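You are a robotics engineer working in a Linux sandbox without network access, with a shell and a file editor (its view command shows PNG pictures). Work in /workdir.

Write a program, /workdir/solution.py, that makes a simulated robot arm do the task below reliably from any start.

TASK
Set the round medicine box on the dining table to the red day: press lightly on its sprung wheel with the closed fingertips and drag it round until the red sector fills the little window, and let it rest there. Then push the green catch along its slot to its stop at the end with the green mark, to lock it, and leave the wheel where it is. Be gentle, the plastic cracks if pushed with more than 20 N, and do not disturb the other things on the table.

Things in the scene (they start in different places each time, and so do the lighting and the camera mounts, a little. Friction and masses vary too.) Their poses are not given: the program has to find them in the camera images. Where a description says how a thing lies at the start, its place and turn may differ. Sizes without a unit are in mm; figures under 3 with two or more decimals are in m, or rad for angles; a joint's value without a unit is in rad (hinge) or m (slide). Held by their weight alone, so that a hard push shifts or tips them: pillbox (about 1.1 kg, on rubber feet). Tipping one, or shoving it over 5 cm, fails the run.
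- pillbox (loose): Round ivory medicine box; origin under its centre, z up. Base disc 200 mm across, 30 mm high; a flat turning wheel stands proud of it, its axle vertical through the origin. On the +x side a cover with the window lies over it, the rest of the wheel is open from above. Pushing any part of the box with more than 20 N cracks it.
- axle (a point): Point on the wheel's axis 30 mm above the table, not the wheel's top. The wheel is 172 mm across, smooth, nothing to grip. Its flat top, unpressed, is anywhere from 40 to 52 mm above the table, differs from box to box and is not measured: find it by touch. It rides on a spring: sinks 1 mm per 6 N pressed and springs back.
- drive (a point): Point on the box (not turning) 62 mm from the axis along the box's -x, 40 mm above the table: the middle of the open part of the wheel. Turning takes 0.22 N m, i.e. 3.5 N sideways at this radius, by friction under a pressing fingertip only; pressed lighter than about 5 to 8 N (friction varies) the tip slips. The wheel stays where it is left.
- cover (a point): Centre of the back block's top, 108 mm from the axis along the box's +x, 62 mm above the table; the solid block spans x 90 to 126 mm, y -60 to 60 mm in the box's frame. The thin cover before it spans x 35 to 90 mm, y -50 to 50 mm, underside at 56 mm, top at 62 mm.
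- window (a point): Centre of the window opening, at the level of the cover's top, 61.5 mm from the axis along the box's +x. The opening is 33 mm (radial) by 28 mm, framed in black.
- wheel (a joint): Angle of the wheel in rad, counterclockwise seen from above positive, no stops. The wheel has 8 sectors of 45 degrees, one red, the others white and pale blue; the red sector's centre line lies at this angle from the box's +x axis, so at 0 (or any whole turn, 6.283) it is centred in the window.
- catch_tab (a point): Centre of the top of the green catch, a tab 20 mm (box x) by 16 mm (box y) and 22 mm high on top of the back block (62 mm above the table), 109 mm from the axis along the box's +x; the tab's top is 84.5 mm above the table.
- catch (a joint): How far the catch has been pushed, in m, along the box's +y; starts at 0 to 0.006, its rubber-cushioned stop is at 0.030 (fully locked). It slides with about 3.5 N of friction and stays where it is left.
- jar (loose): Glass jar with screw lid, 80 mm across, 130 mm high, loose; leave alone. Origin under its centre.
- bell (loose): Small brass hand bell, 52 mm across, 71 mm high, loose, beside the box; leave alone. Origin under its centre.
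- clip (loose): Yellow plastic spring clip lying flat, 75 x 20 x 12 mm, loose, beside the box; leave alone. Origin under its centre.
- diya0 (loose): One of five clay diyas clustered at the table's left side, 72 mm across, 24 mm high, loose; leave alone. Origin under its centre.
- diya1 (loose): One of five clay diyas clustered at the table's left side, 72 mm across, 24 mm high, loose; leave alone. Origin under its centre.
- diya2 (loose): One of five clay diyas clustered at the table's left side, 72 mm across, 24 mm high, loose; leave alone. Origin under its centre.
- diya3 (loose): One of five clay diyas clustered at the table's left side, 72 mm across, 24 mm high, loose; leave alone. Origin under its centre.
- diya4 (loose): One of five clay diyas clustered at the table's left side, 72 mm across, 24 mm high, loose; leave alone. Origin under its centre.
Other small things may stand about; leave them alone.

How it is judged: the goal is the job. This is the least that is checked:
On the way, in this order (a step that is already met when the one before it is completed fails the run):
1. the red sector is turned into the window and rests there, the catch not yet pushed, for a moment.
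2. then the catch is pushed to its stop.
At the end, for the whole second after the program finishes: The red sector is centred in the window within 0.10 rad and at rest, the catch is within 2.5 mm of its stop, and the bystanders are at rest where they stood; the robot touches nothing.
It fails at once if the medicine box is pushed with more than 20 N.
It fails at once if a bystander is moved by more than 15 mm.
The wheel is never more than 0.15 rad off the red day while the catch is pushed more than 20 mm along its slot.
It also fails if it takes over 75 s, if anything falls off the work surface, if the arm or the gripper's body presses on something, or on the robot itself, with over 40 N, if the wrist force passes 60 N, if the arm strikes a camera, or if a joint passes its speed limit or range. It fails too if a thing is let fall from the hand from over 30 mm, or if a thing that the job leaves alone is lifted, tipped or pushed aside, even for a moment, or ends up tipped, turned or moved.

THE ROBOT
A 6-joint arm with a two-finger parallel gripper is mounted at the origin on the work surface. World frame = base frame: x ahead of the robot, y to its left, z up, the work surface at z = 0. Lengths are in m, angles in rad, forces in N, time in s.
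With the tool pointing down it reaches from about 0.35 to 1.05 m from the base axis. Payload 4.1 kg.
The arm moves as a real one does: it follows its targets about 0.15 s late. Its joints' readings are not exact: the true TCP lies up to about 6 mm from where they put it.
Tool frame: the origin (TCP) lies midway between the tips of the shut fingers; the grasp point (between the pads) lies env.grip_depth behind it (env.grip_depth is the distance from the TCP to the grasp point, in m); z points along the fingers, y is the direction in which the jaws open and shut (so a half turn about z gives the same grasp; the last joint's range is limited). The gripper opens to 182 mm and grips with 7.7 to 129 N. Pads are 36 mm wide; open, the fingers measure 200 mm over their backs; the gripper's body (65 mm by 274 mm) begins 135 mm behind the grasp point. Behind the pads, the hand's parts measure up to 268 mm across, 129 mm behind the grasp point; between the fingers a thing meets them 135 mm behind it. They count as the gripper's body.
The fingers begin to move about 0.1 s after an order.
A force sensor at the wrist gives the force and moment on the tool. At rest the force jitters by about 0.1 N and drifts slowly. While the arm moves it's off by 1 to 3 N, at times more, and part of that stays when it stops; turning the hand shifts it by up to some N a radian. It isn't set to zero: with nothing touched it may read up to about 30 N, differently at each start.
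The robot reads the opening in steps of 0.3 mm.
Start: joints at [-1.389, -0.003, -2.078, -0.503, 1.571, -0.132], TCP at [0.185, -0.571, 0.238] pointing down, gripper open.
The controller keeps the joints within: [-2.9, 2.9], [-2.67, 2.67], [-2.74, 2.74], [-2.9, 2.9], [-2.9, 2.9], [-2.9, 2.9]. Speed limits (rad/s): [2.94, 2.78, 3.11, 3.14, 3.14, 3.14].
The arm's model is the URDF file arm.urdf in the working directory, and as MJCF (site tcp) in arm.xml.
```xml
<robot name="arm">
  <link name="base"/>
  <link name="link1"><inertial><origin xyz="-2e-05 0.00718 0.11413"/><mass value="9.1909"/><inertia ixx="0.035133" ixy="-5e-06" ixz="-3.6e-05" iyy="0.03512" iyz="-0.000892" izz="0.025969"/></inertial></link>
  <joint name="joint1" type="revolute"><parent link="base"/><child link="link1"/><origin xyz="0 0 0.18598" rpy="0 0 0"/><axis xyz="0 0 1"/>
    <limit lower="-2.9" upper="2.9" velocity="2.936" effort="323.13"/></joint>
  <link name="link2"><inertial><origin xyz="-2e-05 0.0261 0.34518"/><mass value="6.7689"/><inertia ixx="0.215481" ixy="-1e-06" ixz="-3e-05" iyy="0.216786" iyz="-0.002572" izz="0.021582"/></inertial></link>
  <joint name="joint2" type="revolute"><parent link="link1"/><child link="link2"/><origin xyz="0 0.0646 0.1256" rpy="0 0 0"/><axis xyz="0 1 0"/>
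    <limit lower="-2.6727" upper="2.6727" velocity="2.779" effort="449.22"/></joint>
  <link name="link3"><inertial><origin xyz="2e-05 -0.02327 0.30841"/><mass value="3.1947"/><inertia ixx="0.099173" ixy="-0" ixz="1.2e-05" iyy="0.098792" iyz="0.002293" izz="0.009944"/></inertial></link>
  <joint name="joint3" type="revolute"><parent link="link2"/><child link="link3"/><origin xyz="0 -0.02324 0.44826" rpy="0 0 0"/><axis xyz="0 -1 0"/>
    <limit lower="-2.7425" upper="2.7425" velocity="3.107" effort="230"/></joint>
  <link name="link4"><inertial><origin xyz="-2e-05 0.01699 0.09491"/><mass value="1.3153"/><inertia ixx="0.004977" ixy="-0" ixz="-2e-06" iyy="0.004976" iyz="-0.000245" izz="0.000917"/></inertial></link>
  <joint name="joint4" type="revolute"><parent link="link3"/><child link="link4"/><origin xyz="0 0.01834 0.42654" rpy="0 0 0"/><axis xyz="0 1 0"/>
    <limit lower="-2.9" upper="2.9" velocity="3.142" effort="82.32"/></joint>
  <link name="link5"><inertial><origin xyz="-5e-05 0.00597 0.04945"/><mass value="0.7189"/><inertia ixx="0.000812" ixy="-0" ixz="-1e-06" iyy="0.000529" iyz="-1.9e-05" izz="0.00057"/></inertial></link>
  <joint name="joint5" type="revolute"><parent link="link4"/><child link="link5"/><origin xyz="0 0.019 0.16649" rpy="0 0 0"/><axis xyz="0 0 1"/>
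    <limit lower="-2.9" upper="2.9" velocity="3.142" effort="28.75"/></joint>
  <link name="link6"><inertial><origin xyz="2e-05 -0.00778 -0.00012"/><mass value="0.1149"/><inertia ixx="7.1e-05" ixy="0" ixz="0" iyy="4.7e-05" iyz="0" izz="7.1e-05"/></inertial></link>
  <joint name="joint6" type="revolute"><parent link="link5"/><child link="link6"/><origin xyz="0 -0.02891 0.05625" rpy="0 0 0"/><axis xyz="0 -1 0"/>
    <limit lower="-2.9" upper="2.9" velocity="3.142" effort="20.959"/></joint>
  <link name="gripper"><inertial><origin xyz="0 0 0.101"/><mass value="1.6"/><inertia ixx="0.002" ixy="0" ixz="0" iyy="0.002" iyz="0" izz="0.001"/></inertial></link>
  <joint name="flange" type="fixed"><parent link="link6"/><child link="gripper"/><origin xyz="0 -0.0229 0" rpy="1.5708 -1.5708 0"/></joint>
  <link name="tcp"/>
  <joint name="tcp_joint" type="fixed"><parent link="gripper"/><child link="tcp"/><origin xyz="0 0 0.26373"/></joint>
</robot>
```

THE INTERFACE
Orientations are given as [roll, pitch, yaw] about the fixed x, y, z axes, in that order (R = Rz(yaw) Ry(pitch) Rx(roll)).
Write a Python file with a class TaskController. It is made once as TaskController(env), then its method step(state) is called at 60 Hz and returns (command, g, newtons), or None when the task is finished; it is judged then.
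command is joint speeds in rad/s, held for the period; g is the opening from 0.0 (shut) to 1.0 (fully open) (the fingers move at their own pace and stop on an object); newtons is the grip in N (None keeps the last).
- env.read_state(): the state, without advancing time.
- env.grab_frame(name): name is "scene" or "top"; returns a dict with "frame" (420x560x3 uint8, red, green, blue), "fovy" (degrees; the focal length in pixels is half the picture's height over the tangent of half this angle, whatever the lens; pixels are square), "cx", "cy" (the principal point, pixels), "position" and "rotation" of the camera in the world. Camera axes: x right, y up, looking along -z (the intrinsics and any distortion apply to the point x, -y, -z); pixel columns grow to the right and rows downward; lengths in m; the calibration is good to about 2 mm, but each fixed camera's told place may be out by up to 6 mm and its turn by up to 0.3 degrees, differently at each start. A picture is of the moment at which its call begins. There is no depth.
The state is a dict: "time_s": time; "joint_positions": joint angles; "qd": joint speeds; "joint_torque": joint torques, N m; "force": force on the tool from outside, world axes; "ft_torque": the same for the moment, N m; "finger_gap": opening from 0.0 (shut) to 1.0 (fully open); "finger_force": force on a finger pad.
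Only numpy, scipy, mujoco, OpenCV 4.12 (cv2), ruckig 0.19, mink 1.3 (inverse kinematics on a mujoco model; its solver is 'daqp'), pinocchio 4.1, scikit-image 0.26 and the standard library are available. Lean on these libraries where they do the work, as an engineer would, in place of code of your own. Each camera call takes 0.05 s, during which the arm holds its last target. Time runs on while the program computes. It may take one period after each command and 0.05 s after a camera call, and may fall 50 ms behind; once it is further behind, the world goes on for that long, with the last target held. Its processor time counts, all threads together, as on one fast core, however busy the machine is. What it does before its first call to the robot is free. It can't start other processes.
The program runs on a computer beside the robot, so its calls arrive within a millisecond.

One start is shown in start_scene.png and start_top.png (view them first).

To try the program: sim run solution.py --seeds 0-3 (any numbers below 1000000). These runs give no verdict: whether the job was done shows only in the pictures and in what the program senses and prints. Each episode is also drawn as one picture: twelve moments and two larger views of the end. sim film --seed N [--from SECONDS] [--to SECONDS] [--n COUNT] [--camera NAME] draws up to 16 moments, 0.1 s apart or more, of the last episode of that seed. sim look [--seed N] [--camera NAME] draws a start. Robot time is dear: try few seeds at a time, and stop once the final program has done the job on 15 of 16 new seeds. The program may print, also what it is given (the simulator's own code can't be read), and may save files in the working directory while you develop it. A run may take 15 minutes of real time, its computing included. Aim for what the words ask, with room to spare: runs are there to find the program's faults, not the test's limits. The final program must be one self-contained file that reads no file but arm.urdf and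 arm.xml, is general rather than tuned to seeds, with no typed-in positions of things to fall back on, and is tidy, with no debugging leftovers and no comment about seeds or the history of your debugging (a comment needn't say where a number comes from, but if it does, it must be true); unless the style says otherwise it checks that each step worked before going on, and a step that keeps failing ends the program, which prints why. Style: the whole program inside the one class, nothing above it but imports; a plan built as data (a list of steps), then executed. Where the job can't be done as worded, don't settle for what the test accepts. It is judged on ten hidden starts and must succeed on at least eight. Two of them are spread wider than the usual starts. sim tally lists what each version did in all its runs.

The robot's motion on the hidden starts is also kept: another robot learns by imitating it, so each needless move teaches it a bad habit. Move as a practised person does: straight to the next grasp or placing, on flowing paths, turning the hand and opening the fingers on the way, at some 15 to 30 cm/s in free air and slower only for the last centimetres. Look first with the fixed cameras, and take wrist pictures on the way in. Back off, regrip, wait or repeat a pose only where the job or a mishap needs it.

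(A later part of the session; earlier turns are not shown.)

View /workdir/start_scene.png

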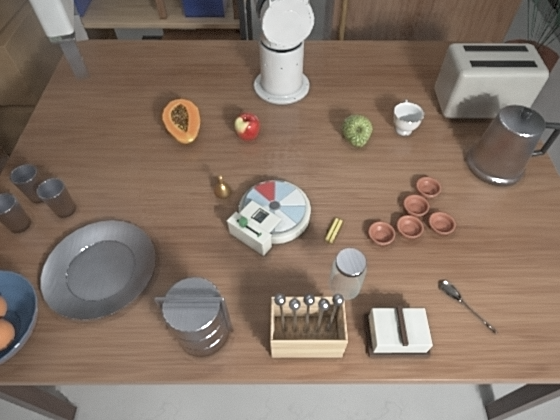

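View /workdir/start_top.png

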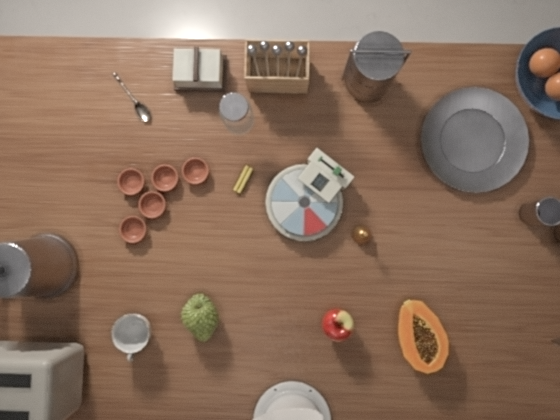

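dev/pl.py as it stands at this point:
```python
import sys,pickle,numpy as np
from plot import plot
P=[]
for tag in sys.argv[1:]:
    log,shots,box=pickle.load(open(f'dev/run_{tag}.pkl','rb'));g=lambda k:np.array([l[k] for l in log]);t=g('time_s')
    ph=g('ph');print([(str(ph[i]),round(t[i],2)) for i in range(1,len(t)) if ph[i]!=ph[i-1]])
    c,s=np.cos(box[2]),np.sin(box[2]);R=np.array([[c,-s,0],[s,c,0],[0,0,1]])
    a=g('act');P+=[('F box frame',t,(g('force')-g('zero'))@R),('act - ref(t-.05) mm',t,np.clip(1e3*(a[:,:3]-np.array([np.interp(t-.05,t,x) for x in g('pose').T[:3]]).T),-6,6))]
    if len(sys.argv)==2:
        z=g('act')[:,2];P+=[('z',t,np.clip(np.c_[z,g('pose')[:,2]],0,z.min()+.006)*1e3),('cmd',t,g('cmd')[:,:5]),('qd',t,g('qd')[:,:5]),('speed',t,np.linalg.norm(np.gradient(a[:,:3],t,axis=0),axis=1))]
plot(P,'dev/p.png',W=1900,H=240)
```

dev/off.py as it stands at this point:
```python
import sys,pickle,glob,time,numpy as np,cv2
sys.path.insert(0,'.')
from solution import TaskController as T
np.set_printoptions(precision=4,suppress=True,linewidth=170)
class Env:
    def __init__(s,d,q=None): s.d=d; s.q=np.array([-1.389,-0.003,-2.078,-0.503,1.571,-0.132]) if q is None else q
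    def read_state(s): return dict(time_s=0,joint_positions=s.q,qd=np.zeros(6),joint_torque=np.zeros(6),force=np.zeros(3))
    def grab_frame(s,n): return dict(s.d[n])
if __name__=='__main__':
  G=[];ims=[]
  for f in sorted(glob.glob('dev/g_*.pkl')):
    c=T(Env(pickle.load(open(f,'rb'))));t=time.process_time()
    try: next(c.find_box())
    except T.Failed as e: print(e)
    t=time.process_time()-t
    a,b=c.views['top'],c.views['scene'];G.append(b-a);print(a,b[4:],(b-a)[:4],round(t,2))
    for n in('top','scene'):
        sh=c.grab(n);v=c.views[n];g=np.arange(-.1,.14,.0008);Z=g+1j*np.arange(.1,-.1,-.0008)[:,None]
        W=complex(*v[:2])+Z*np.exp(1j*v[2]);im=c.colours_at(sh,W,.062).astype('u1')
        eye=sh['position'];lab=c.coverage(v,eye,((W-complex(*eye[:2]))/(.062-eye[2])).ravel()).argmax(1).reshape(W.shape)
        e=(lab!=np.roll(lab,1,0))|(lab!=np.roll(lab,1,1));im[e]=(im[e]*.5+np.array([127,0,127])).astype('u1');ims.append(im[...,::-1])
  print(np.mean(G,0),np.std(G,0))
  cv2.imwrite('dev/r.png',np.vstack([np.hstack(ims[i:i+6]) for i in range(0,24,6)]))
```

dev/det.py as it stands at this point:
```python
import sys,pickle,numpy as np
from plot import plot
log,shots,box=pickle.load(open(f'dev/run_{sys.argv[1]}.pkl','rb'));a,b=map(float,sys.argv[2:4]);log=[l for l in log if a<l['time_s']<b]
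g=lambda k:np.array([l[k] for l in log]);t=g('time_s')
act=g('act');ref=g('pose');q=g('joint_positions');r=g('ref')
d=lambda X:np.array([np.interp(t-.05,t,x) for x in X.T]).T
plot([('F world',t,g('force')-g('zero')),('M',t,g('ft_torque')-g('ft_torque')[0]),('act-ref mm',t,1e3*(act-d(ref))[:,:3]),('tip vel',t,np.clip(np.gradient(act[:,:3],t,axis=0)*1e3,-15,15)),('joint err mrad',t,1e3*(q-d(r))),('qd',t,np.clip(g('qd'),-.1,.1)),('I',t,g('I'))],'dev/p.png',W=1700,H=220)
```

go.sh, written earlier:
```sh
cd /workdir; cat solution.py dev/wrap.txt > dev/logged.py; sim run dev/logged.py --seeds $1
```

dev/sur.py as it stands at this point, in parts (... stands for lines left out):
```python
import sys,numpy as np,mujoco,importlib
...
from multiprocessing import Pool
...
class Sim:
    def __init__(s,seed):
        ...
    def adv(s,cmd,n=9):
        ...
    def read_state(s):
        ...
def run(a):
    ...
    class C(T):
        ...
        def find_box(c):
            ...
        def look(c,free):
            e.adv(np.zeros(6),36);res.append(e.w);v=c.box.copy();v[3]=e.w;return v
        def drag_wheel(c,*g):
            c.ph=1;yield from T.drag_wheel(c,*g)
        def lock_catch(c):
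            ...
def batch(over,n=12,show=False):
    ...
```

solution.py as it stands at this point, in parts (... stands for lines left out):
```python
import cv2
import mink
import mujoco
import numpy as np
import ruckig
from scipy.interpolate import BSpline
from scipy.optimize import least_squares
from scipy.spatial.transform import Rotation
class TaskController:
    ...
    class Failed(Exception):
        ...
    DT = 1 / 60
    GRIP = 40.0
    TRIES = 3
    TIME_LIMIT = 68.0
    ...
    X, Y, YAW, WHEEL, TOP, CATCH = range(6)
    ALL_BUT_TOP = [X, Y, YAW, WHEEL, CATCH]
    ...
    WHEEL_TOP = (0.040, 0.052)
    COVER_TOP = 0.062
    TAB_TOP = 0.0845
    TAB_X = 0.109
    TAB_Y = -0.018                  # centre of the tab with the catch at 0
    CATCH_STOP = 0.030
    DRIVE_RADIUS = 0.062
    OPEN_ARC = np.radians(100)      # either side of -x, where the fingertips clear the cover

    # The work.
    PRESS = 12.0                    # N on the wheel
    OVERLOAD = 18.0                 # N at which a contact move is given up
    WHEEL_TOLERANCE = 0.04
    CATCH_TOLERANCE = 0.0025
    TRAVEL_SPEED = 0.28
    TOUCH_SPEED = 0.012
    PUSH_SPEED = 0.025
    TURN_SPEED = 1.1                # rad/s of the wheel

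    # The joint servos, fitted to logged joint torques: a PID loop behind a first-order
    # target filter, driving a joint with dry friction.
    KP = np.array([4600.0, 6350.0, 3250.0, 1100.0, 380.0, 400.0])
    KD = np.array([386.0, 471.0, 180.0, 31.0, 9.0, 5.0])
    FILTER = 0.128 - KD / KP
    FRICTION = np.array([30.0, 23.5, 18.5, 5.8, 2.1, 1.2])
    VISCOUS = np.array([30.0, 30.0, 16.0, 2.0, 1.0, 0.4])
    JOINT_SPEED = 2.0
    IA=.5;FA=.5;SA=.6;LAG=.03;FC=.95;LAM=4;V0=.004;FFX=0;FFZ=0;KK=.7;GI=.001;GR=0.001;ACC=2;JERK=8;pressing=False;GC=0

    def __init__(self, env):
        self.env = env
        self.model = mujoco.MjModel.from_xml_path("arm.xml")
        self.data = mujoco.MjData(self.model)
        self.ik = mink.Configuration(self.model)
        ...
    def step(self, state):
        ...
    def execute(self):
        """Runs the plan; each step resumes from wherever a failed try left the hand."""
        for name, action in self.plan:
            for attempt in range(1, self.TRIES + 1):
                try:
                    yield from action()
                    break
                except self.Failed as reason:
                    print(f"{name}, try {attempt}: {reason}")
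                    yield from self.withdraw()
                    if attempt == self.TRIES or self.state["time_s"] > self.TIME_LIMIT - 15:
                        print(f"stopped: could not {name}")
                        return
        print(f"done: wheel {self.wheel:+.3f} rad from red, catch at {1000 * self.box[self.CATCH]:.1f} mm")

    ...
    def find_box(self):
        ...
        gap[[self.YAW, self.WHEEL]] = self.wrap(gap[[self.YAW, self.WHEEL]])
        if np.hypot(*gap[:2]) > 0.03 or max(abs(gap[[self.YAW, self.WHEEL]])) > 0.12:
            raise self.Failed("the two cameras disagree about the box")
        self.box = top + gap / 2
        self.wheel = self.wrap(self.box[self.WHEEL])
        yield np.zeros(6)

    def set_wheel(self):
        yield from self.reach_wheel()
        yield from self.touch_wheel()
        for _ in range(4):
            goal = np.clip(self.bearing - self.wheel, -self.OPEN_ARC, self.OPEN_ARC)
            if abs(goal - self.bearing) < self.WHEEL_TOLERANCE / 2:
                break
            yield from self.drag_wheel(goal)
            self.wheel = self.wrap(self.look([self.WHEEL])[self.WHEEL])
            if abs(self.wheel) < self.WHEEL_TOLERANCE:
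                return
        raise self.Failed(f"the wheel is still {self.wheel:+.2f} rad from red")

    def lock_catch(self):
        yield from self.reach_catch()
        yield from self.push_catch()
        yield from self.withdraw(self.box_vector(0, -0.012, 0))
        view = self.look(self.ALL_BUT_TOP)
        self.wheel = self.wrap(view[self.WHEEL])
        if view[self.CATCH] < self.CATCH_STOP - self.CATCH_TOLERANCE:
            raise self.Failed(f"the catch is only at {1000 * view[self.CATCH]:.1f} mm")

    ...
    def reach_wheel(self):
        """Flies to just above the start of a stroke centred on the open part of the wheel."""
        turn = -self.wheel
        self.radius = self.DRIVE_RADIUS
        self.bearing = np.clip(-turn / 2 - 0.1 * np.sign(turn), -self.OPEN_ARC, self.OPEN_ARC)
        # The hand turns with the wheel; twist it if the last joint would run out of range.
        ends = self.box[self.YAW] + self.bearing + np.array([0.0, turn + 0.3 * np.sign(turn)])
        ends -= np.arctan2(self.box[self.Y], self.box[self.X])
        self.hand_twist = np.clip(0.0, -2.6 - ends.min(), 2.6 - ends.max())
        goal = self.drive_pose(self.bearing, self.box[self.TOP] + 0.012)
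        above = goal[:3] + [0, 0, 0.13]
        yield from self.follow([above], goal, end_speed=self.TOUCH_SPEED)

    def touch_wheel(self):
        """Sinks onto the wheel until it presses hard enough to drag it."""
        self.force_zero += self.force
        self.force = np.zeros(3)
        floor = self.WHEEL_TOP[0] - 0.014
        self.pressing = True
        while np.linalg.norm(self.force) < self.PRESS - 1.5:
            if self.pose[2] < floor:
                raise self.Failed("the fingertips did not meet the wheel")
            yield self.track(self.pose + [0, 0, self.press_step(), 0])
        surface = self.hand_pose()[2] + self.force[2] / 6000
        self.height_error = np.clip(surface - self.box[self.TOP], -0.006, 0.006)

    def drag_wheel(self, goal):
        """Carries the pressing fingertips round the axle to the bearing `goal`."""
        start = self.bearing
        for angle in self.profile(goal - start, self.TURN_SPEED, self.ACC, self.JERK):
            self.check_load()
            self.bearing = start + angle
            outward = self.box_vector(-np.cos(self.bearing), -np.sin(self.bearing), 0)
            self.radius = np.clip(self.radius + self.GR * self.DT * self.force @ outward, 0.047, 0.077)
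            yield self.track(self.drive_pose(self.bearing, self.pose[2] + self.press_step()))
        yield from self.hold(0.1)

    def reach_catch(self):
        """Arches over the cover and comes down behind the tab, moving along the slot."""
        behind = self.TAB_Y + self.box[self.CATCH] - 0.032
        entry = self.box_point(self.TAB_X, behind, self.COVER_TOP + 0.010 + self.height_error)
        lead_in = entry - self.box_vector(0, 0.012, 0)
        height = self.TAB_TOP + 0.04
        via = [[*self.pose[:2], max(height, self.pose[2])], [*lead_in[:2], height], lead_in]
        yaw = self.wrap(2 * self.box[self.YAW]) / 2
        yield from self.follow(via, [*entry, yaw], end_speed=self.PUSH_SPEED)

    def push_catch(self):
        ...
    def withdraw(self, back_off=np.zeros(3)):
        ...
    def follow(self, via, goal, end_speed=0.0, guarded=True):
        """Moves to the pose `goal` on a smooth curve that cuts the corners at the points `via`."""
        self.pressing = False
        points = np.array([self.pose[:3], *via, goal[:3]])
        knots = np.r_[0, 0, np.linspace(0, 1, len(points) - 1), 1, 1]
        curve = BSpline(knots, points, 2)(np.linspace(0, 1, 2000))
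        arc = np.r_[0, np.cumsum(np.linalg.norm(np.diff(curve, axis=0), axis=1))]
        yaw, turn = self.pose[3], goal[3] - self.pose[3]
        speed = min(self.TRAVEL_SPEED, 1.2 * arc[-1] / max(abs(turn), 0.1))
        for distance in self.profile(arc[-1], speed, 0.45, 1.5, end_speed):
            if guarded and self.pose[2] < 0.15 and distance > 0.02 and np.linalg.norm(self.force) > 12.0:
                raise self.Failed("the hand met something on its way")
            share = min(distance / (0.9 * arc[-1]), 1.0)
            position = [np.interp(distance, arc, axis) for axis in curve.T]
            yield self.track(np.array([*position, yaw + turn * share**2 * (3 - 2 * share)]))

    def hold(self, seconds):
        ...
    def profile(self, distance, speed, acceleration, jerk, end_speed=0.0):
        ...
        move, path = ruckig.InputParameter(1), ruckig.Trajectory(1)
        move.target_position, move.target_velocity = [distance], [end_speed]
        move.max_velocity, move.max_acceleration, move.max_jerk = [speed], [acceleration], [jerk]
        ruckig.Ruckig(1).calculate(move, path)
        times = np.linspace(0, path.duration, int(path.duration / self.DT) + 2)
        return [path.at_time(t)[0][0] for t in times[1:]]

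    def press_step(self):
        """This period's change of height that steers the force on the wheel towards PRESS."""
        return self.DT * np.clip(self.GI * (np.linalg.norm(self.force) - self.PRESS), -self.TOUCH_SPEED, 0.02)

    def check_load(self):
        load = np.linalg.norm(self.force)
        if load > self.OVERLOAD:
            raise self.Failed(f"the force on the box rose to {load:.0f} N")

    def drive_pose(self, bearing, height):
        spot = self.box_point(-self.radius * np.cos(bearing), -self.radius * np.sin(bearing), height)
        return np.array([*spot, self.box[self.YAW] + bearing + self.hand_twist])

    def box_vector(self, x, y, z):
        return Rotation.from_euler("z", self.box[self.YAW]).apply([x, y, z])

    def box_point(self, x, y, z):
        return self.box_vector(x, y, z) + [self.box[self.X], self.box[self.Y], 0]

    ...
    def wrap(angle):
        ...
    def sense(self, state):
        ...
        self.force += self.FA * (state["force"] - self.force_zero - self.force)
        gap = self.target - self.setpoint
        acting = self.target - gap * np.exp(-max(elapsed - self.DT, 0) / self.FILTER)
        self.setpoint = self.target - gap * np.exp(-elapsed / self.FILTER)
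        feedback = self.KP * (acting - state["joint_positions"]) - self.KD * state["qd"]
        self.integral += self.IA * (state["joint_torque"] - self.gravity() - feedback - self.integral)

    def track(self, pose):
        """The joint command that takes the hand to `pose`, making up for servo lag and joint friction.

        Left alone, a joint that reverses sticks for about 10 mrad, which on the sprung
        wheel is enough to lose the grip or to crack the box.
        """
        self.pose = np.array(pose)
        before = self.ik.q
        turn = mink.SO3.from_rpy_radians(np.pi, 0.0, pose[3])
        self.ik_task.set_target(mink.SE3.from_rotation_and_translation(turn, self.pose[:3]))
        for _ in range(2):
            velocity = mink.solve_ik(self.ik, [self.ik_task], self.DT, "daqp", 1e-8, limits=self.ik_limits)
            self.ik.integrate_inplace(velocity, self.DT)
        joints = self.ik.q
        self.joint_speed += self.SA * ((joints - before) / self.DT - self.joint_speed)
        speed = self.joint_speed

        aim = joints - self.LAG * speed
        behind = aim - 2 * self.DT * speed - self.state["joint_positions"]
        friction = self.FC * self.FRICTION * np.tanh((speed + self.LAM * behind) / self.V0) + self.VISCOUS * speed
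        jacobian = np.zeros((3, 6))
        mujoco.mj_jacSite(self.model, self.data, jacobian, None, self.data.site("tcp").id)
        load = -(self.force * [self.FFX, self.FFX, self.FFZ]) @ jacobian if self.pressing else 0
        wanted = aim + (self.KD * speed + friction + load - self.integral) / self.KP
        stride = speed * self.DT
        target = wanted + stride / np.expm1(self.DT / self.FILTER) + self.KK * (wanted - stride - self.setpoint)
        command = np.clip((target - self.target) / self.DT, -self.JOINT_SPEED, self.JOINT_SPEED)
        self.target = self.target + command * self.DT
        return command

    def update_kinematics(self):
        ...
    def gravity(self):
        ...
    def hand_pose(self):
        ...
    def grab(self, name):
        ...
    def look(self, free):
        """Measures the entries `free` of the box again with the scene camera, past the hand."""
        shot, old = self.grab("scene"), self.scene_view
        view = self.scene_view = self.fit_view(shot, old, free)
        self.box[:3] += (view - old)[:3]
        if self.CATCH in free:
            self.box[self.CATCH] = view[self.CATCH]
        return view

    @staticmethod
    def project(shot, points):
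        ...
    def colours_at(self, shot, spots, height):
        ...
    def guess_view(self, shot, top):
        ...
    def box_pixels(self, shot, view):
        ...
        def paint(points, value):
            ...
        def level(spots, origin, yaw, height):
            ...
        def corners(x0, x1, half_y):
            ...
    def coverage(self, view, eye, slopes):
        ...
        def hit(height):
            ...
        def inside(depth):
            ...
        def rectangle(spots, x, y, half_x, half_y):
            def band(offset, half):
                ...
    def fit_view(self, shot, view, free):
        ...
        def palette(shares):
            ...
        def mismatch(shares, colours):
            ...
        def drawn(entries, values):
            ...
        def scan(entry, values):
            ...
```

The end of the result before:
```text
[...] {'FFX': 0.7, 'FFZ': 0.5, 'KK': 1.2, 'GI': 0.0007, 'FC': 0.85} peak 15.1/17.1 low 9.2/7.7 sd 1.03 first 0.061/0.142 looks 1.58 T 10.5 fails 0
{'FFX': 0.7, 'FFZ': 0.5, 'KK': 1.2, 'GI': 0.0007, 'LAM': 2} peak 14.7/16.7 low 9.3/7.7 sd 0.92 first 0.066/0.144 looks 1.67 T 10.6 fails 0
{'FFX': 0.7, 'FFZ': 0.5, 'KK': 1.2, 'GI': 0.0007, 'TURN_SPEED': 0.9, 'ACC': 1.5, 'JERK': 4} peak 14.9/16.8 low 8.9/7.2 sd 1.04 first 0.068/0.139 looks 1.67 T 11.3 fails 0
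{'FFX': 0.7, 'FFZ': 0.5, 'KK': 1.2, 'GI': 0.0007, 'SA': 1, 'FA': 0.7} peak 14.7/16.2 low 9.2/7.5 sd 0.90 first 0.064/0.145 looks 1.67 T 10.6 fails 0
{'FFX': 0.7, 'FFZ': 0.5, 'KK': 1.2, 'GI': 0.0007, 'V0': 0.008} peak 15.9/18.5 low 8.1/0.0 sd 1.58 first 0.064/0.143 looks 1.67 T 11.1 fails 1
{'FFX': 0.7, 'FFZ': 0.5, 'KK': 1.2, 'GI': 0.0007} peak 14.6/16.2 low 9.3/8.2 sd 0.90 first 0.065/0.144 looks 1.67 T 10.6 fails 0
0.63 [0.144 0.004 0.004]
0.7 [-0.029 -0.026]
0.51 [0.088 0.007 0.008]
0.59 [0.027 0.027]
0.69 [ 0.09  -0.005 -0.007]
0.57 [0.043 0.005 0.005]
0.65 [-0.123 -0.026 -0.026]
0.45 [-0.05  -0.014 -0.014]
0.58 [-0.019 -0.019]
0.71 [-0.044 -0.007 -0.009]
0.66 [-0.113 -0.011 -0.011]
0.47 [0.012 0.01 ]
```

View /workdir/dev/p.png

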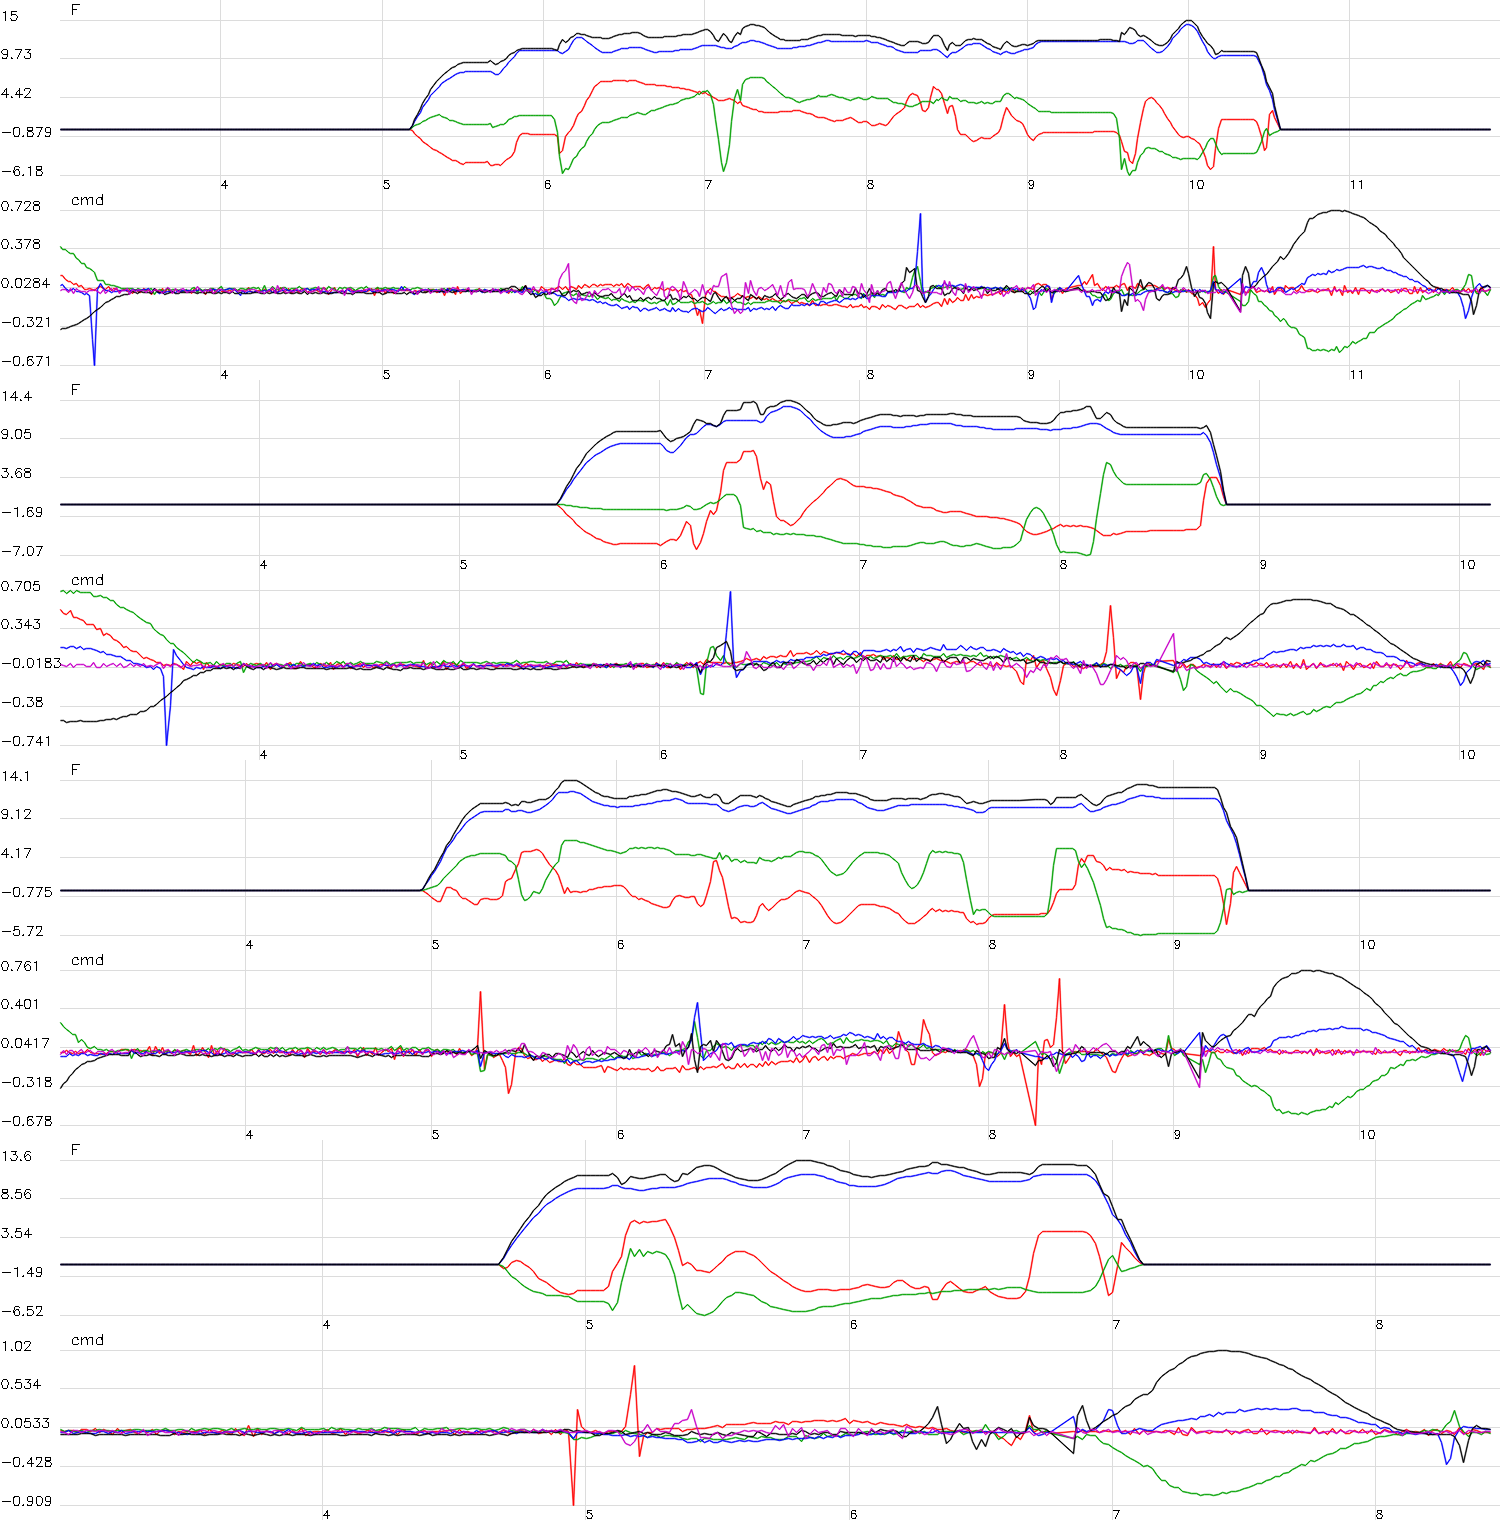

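```bash
cd /workdir; python3 - <<'E'
s=open('solution.py').read()
def rep(a,b):
    global s
    assert a in s,a
    s=s.replace(a,b)
def cut(a,b,new):
    global s
    i=s.index(a);j=s.index(b,i);s=s[:i]+new+s[j:]
rep("FFX=0;FFZ=0;KK=.7;GI=.001;GR=0.001","FFX=.5;FFZ=.5;KK=1.2;GI=.0007;GR=0.0008")
rep("TOUCH_SPEED = 0.012","TOUCH_SPEED = 0.015")
rep("self.box[self.TOP] + 0.012","self.box[self.TOP] + 0.010")
rep("WHEEL_TOLERANCE = 0.04","WHEEL_TOLERANCE = 0.045")
cut("    def set_wheel","    def lock_catch",'''    def set_wheel(self):
        yield from self.reach_wheel()
        yield from self.touch_wheel()
        for _ in range(self.TRIES):
            yield from self.drag_wheel()
            self.look([self.WHEEL])
            if abs(self.wheel) < self.WHEEL_TOLERANCE:
                return
            if abs(self.bearing - self.wheel) > self.OPEN_ARC + self.WHEEL_TOLERANCE:
                break
        raise self.Failed(f"the wheel is still {self.wheel:+.2f} rad from red")

''')
cut("        self.force_zero += self.force\n","        surface =",'''        self.pressing = True
        while np.linalg.norm(self.force) < self.PRESS - 3.0:
            if self.pose[2] < self.WHEEL_TOP[0] - 0.012:
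                raise self.Failed("the fingertips did not meet the wheel")
            speed = self.press_speed() if self.force[2] > 2.5 else -self.TOUCH_SPEED
            yield self.track(self.pose + [0, 0, speed * self.DT, 0])
''')
cut("    def drag_wheel","    def reach_catch",'''    def drag_wheel(self):
        """Carries the pressing fingertips round the axle, glancing at the wheel to correct for slip."""
        def goal():
            return [np.clip(self.hand_bearing() - self.wheel, -self.OPEN_ARC, self.OPEN_ARC)]

        planner, stroke, ahead = ruckig.Ruckig(1, self.DT), ruckig.InputParameter(1), ruckig.OutputParameter(1)
        stroke.current_position, stroke.target_position = [self.bearing], goal()
        stroke.max_velocity, stroke.max_acceleration, stroke.max_jerk = [self.TURN_SPEED], [self.ACC], [self.JERK]
        glances = [left for left in self.GLANCES if left < abs(self.wheel) - 0.25]
        moving = True
        while moving:
            self.check_load()
            periods = 1
            if glances and abs(stroke.target_position[0] - self.bearing) < glances[0]:
                glances.pop(0)
                seen_at, time = self.hand_bearing(), self.state["time_s"]
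                self.look([self.WHEEL])
                self.wheel += self.hand_bearing() - seen_at
                stroke.target_position = goal()
                periods += min(round((self.state["time_s"] - time) / self.DT), 3)
            for _ in range(periods):
                moving = planner.update(stroke, ahead) == ruckig.Result.Working
                ahead.pass_to_input(stroke)
            self.bearing = ahead.new_position[0]
            # Give way along the radius, where friction only eats up grip.
            outward = self.box_vector(-np.cos(self.bearing), -np.sin(self.bearing), 0)
            self.radius = np.clip(self.radius + self.GR * self.DT * self.force @ outward, 0.050, 0.074)
            yield self.track(self.drive_pose(self.bearing, self.pose[2] + self.press_speed() * self.DT), periods)
        yield from self.hold(0.1)

''')
rep("    TURN_SPEED =","    GLANCES = (0.7, 0.2)            # rad left to turn at which the wheel is looked at\n    TURN_SPEED =")
cut("    def press_step","    def check_load",'''    def press_speed(self):
        """The upward speed that steers the force on the wheel, friction included, towards PRESS."""
        return self.GI * (np.linalg.norm(self.force) - self.PRESS)

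''')
rep("    def box_vector",'''    def hand_bearing(self):
        inward = self.box_point(0, 0, 0) - self.hand_pose()[:3]
        return self.wrap(np.arctan2(inward[1], inward[0]) - self.box[self.YAW])

    def box_vector''')
rep("def track(self, pose):","def track(self, pose, periods=1):")
rep("(joints - before) / self.DT","(joints - before) / (periods * self.DT)")
rep('''        view = self.look(self.ALL_BUT_TOP)
        self.wheel = self.wrap(view[self.WHEEL])
        if view[self.CATCH] <''','''        self.look(self.ALL_BUT_TOP)
        if self.box[self.CATCH] <''')
rep("1000 * view[self.CATCH]","1000 * self.box[self.CATCH]")
rep('''            self.box[self.CATCH] = view[self.CATCH]
        return view
''','''            self.box[self.CATCH] = view[self.CATCH]
        self.wheel = self.wrap(view[self.WHEEL])
        self.sense(self.env.read_state())
''')
cut("            if guarded and","            share =",'''            if distance > 0.02:
                if guarded and np.linalg.norm(self.force) > 10.0:
                    raise self.Failed("the hand met something on its way")
                self.force_zero += 0.04 * self.force
''')
open('solution.py','w').write(s)
s=open('dev/sur.py').read()
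rep("e.adv(np.zeros(6),36);res.append(e.w);v=c.box.copy();v[3]=e.w;return v","c.wheel=c.wrap(e.w);e.adv(np.zeros(6),27);c.sense(e.read_state())")
rep("yield from T.drag_wheel(c,*g)","yield from T.drag_wheel(c,*g);res.append(e.w)")
open('dev/sur.py','w').write(s)
E
export OMP_NUM_THREADS=1 OPENBLAS_NUM_THREADS=1; python3 dev/sur.py "GLANCES=(.45,)" "GLANCES=()" "TURN_SPEED=.9"; python3 dev/sur.py ""
```

```text
{'GLANCES': (0.45,)} peak 14.1/15.1 low 7.7/6.8 sd 1.15 first 0.021/0.046 looks 1.08 T 8.9 fails 0
{'GLANCES': ()} peak 14.1/15.1 low 7.6/6.8 sd 1.14 first 0.059/0.123 looks 1.67 T 9.2 fails 0
{'TURN_SPEED': 0.9} peak 14.0/14.8 low 7.7/6.8 sd 1.10 first 0.017/0.039 looks 1.00 T 9.1 fails 0
{} peak 14.1/15.1 low 7.7/6.8 sd 1.16 first 0.017/0.044 looks 1.00 T 8.8 fails 0
0.63 [0.032 0.03 ]
0.7 [0.002 0.002]
0.51 [0.019 0.02 ]
0.59 [0.006 0.006]
0.69 [-0.007 -0.008]
0.57 [0.011 0.011]
0.65 [0.012 0.013]
0.45 [-0.044 -0.046]
0.58 [0.013 0.014]
0.71 [-0.023 -0.026]
0.66 [-0.025 -0.024]
0.47 [0.008 0.007]
```

```bash
cd /workdir; sed -i 's/TURN_SPEED = 1.1 /TURN_SPEED = 1.0 /' solution.py; sed -i 's/^import pickle, time/import pickle, time\nnp.set_printoptions(suppress=True)/' dev/wrap.txt; bash dev/go.sh 10; python3 dev/pl.py 1511
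```

View /workdir/dev/p.png

```text
seed 10: ran (16.63 s, 0.1 s of it while the program computed)
  peaks (forces smoothed over 0.04 s; joint_speed as a share of its limit): {'wrist_N': 15.24, 'joint_speed': 0.63}
  printed:
    tag 1511
      t=0.00 view [ 0.5488 -0.1082 -0.327  -3.0727  0.0417  0.0049] cpu 0.06
      t=0.00 view [ 0.5458 -0.1133 -0.3278 -3.08    0.0417  0.003 ] cpu 0.05
      t=7.33 view [ 0.5488 -0.1082 -0.327  -0.6903  0.0417  0.0049] cpu 0.02
      t=7.78 view [ 0.5488 -0.1082 -0.327  -0.2231  0.0417  0.0049] cpu 0.02
      t=8.70 view [ 0.5488 -0.1082 -0.327   0.0246  0.0417  0.0049] cpu 0.02
      t=15.28 view [ 0.5511 -0.1035 -0.2759  0.0308  0.0417  0.0276] cpu 0.04
    done: wheel +0.031 rad from red, catch at 27.6 mm
      drag Fz 7.2..12.7 herr -0.0017 Fend [ 0.2 -0.1 -0. ]
seed 10 drawn, picture: /workdir/pics/film_17_10.png
1 run
[('reach_wheel', np.float64(0.22)), ('touch_wheel', np.float64(3.6)), ('drag_wheel', np.float64(4.58)), ('reach_catch', np.float64(8.7)), ('push_catch', np.float64(10.57)), ('withdraw', np.float64(13.8))]
```

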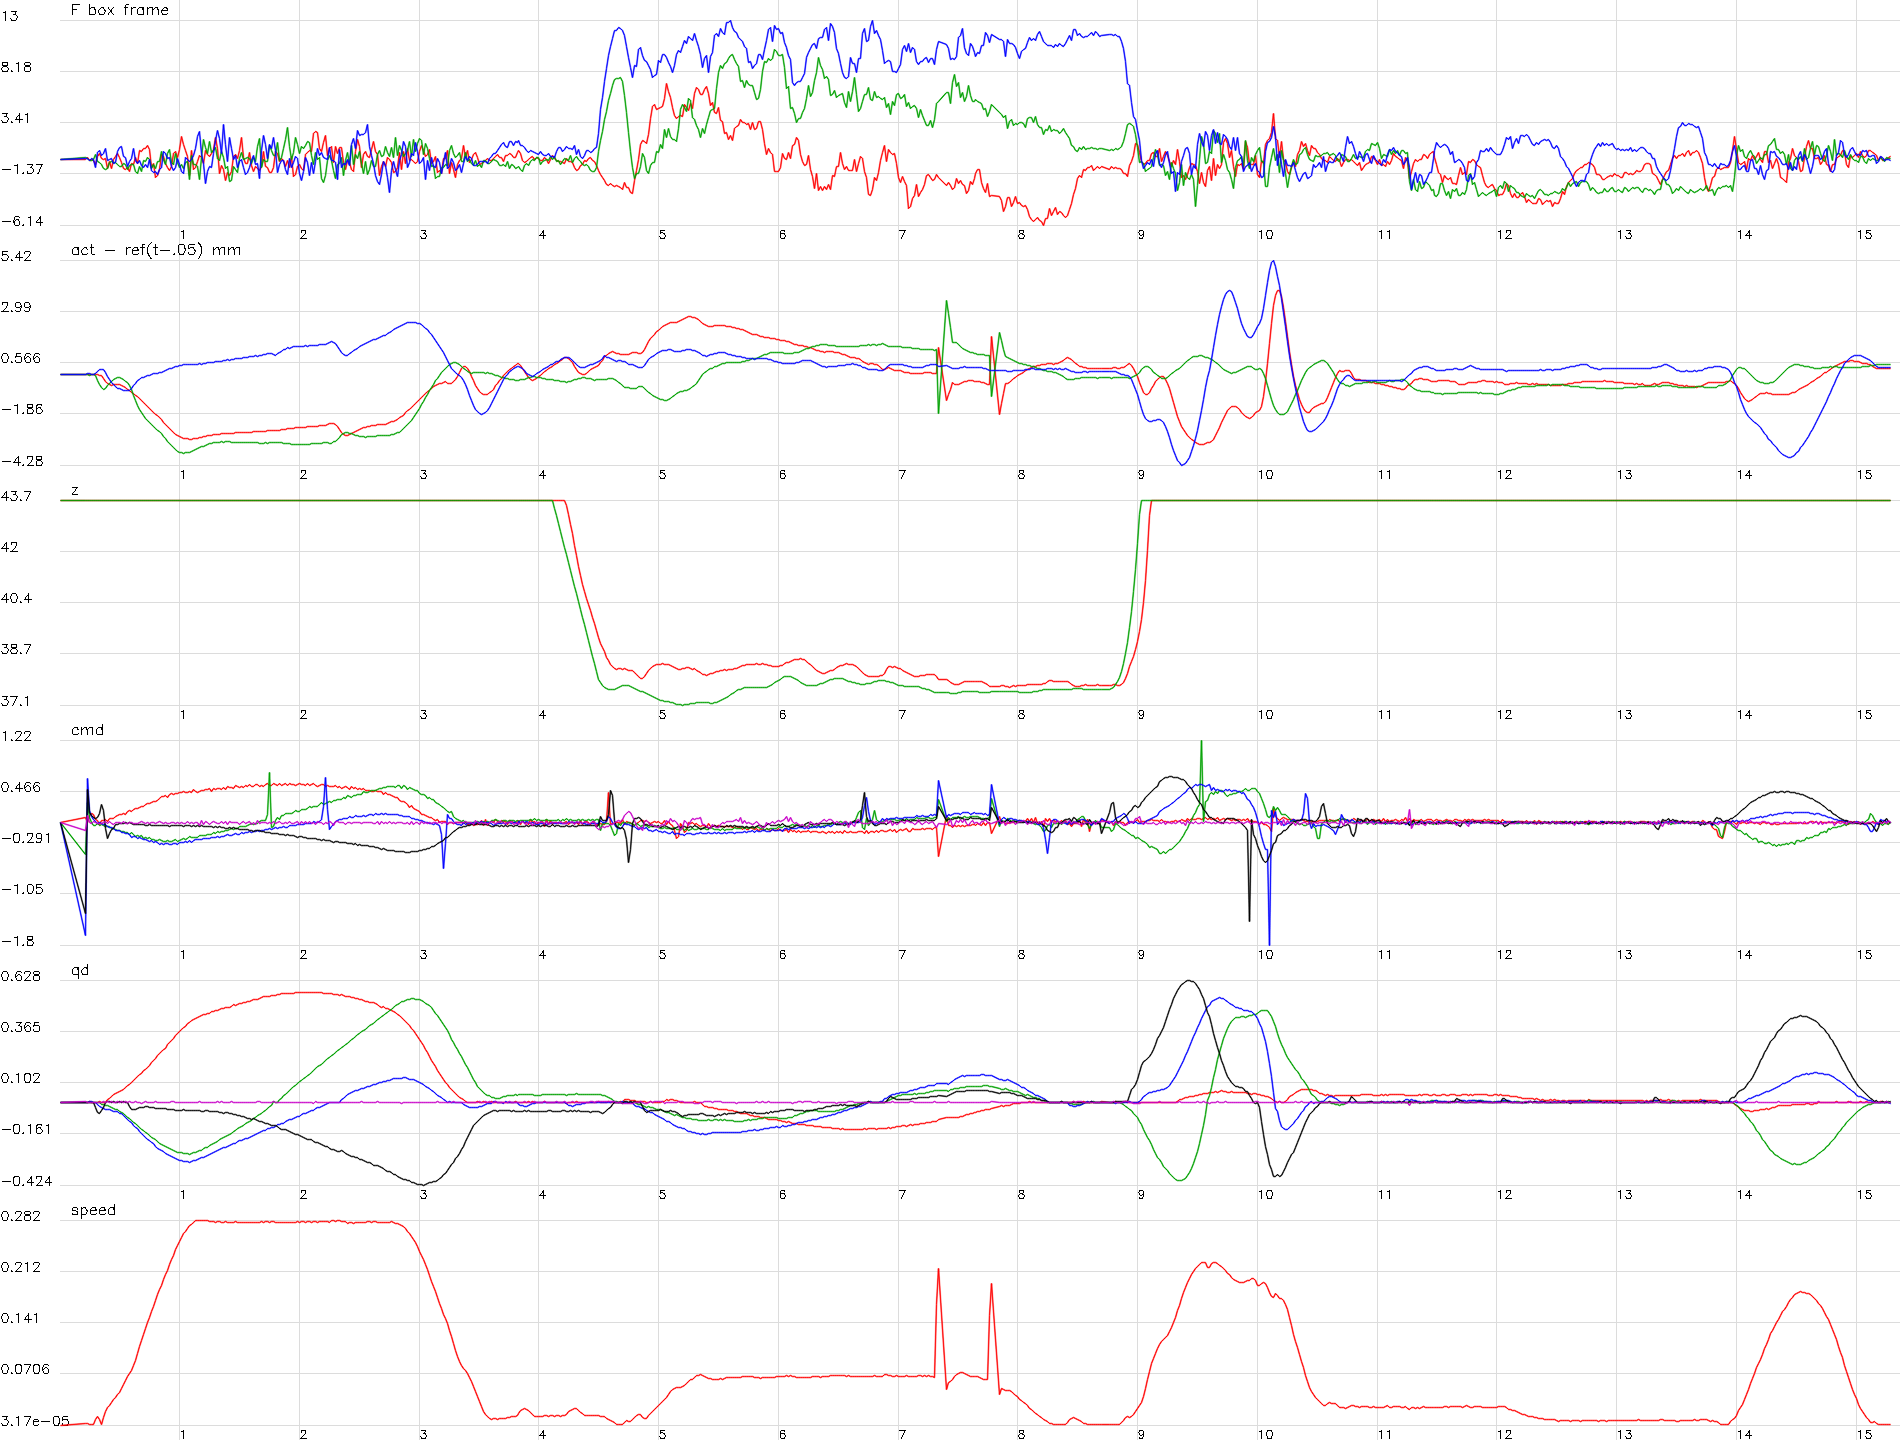

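```bash
cd /workdir; cat > dev/refit.py <<'E'
from off import *
log,shots,box=pickle.load(open(f'dev/run_{sys.argv[1]}.pkl','rb'));ims=[];v=None
for n,q,sh in shots:
    if n!='scene':continue
    c=T(Env({},q))
    v=c.fit_view(sh,c.guess_view(sh,.046),list(range(6))) if v is None else c.fit_view(sh,v,c.ALL_BUT_TOP)
    print(v)
    u=c.project(sh,np.r_[v[:2],.05]).astype(int);ims.append(cv2.resize(sh['frame'][u[1]-55:u[1]+65,u[0]-60:u[0]+60,::-1],None,fx=4,fy=4,interpolation=cv2.INTER_CUBIC))
cv2.imwrite('dev/r.png',np.hstack([ims[0]]+ims[-4:][-(len(ims)-1):]))
E
python3 dev/refit.py 1511;python3 dev/det.py 1511 10.4 14.2
```

View /workdir/dev/r.png

View /workdir/dev/p.png

```text
[ 0.5488 -0.1082 -0.327  -3.0727  0.0417  0.0049]
[ 0.5487 -0.1083 -0.3271 -0.6905  0.0417  0.0049]
[ 0.5488 -0.1082 -0.3261 -0.2237  0.0417  0.0046]
[ 0.5488 -0.1082 -0.3248  0.0237  0.0417  0.0045]
[ 0.5511 -0.1035 -0.276   0.0308  0.0417  0.0276]
```

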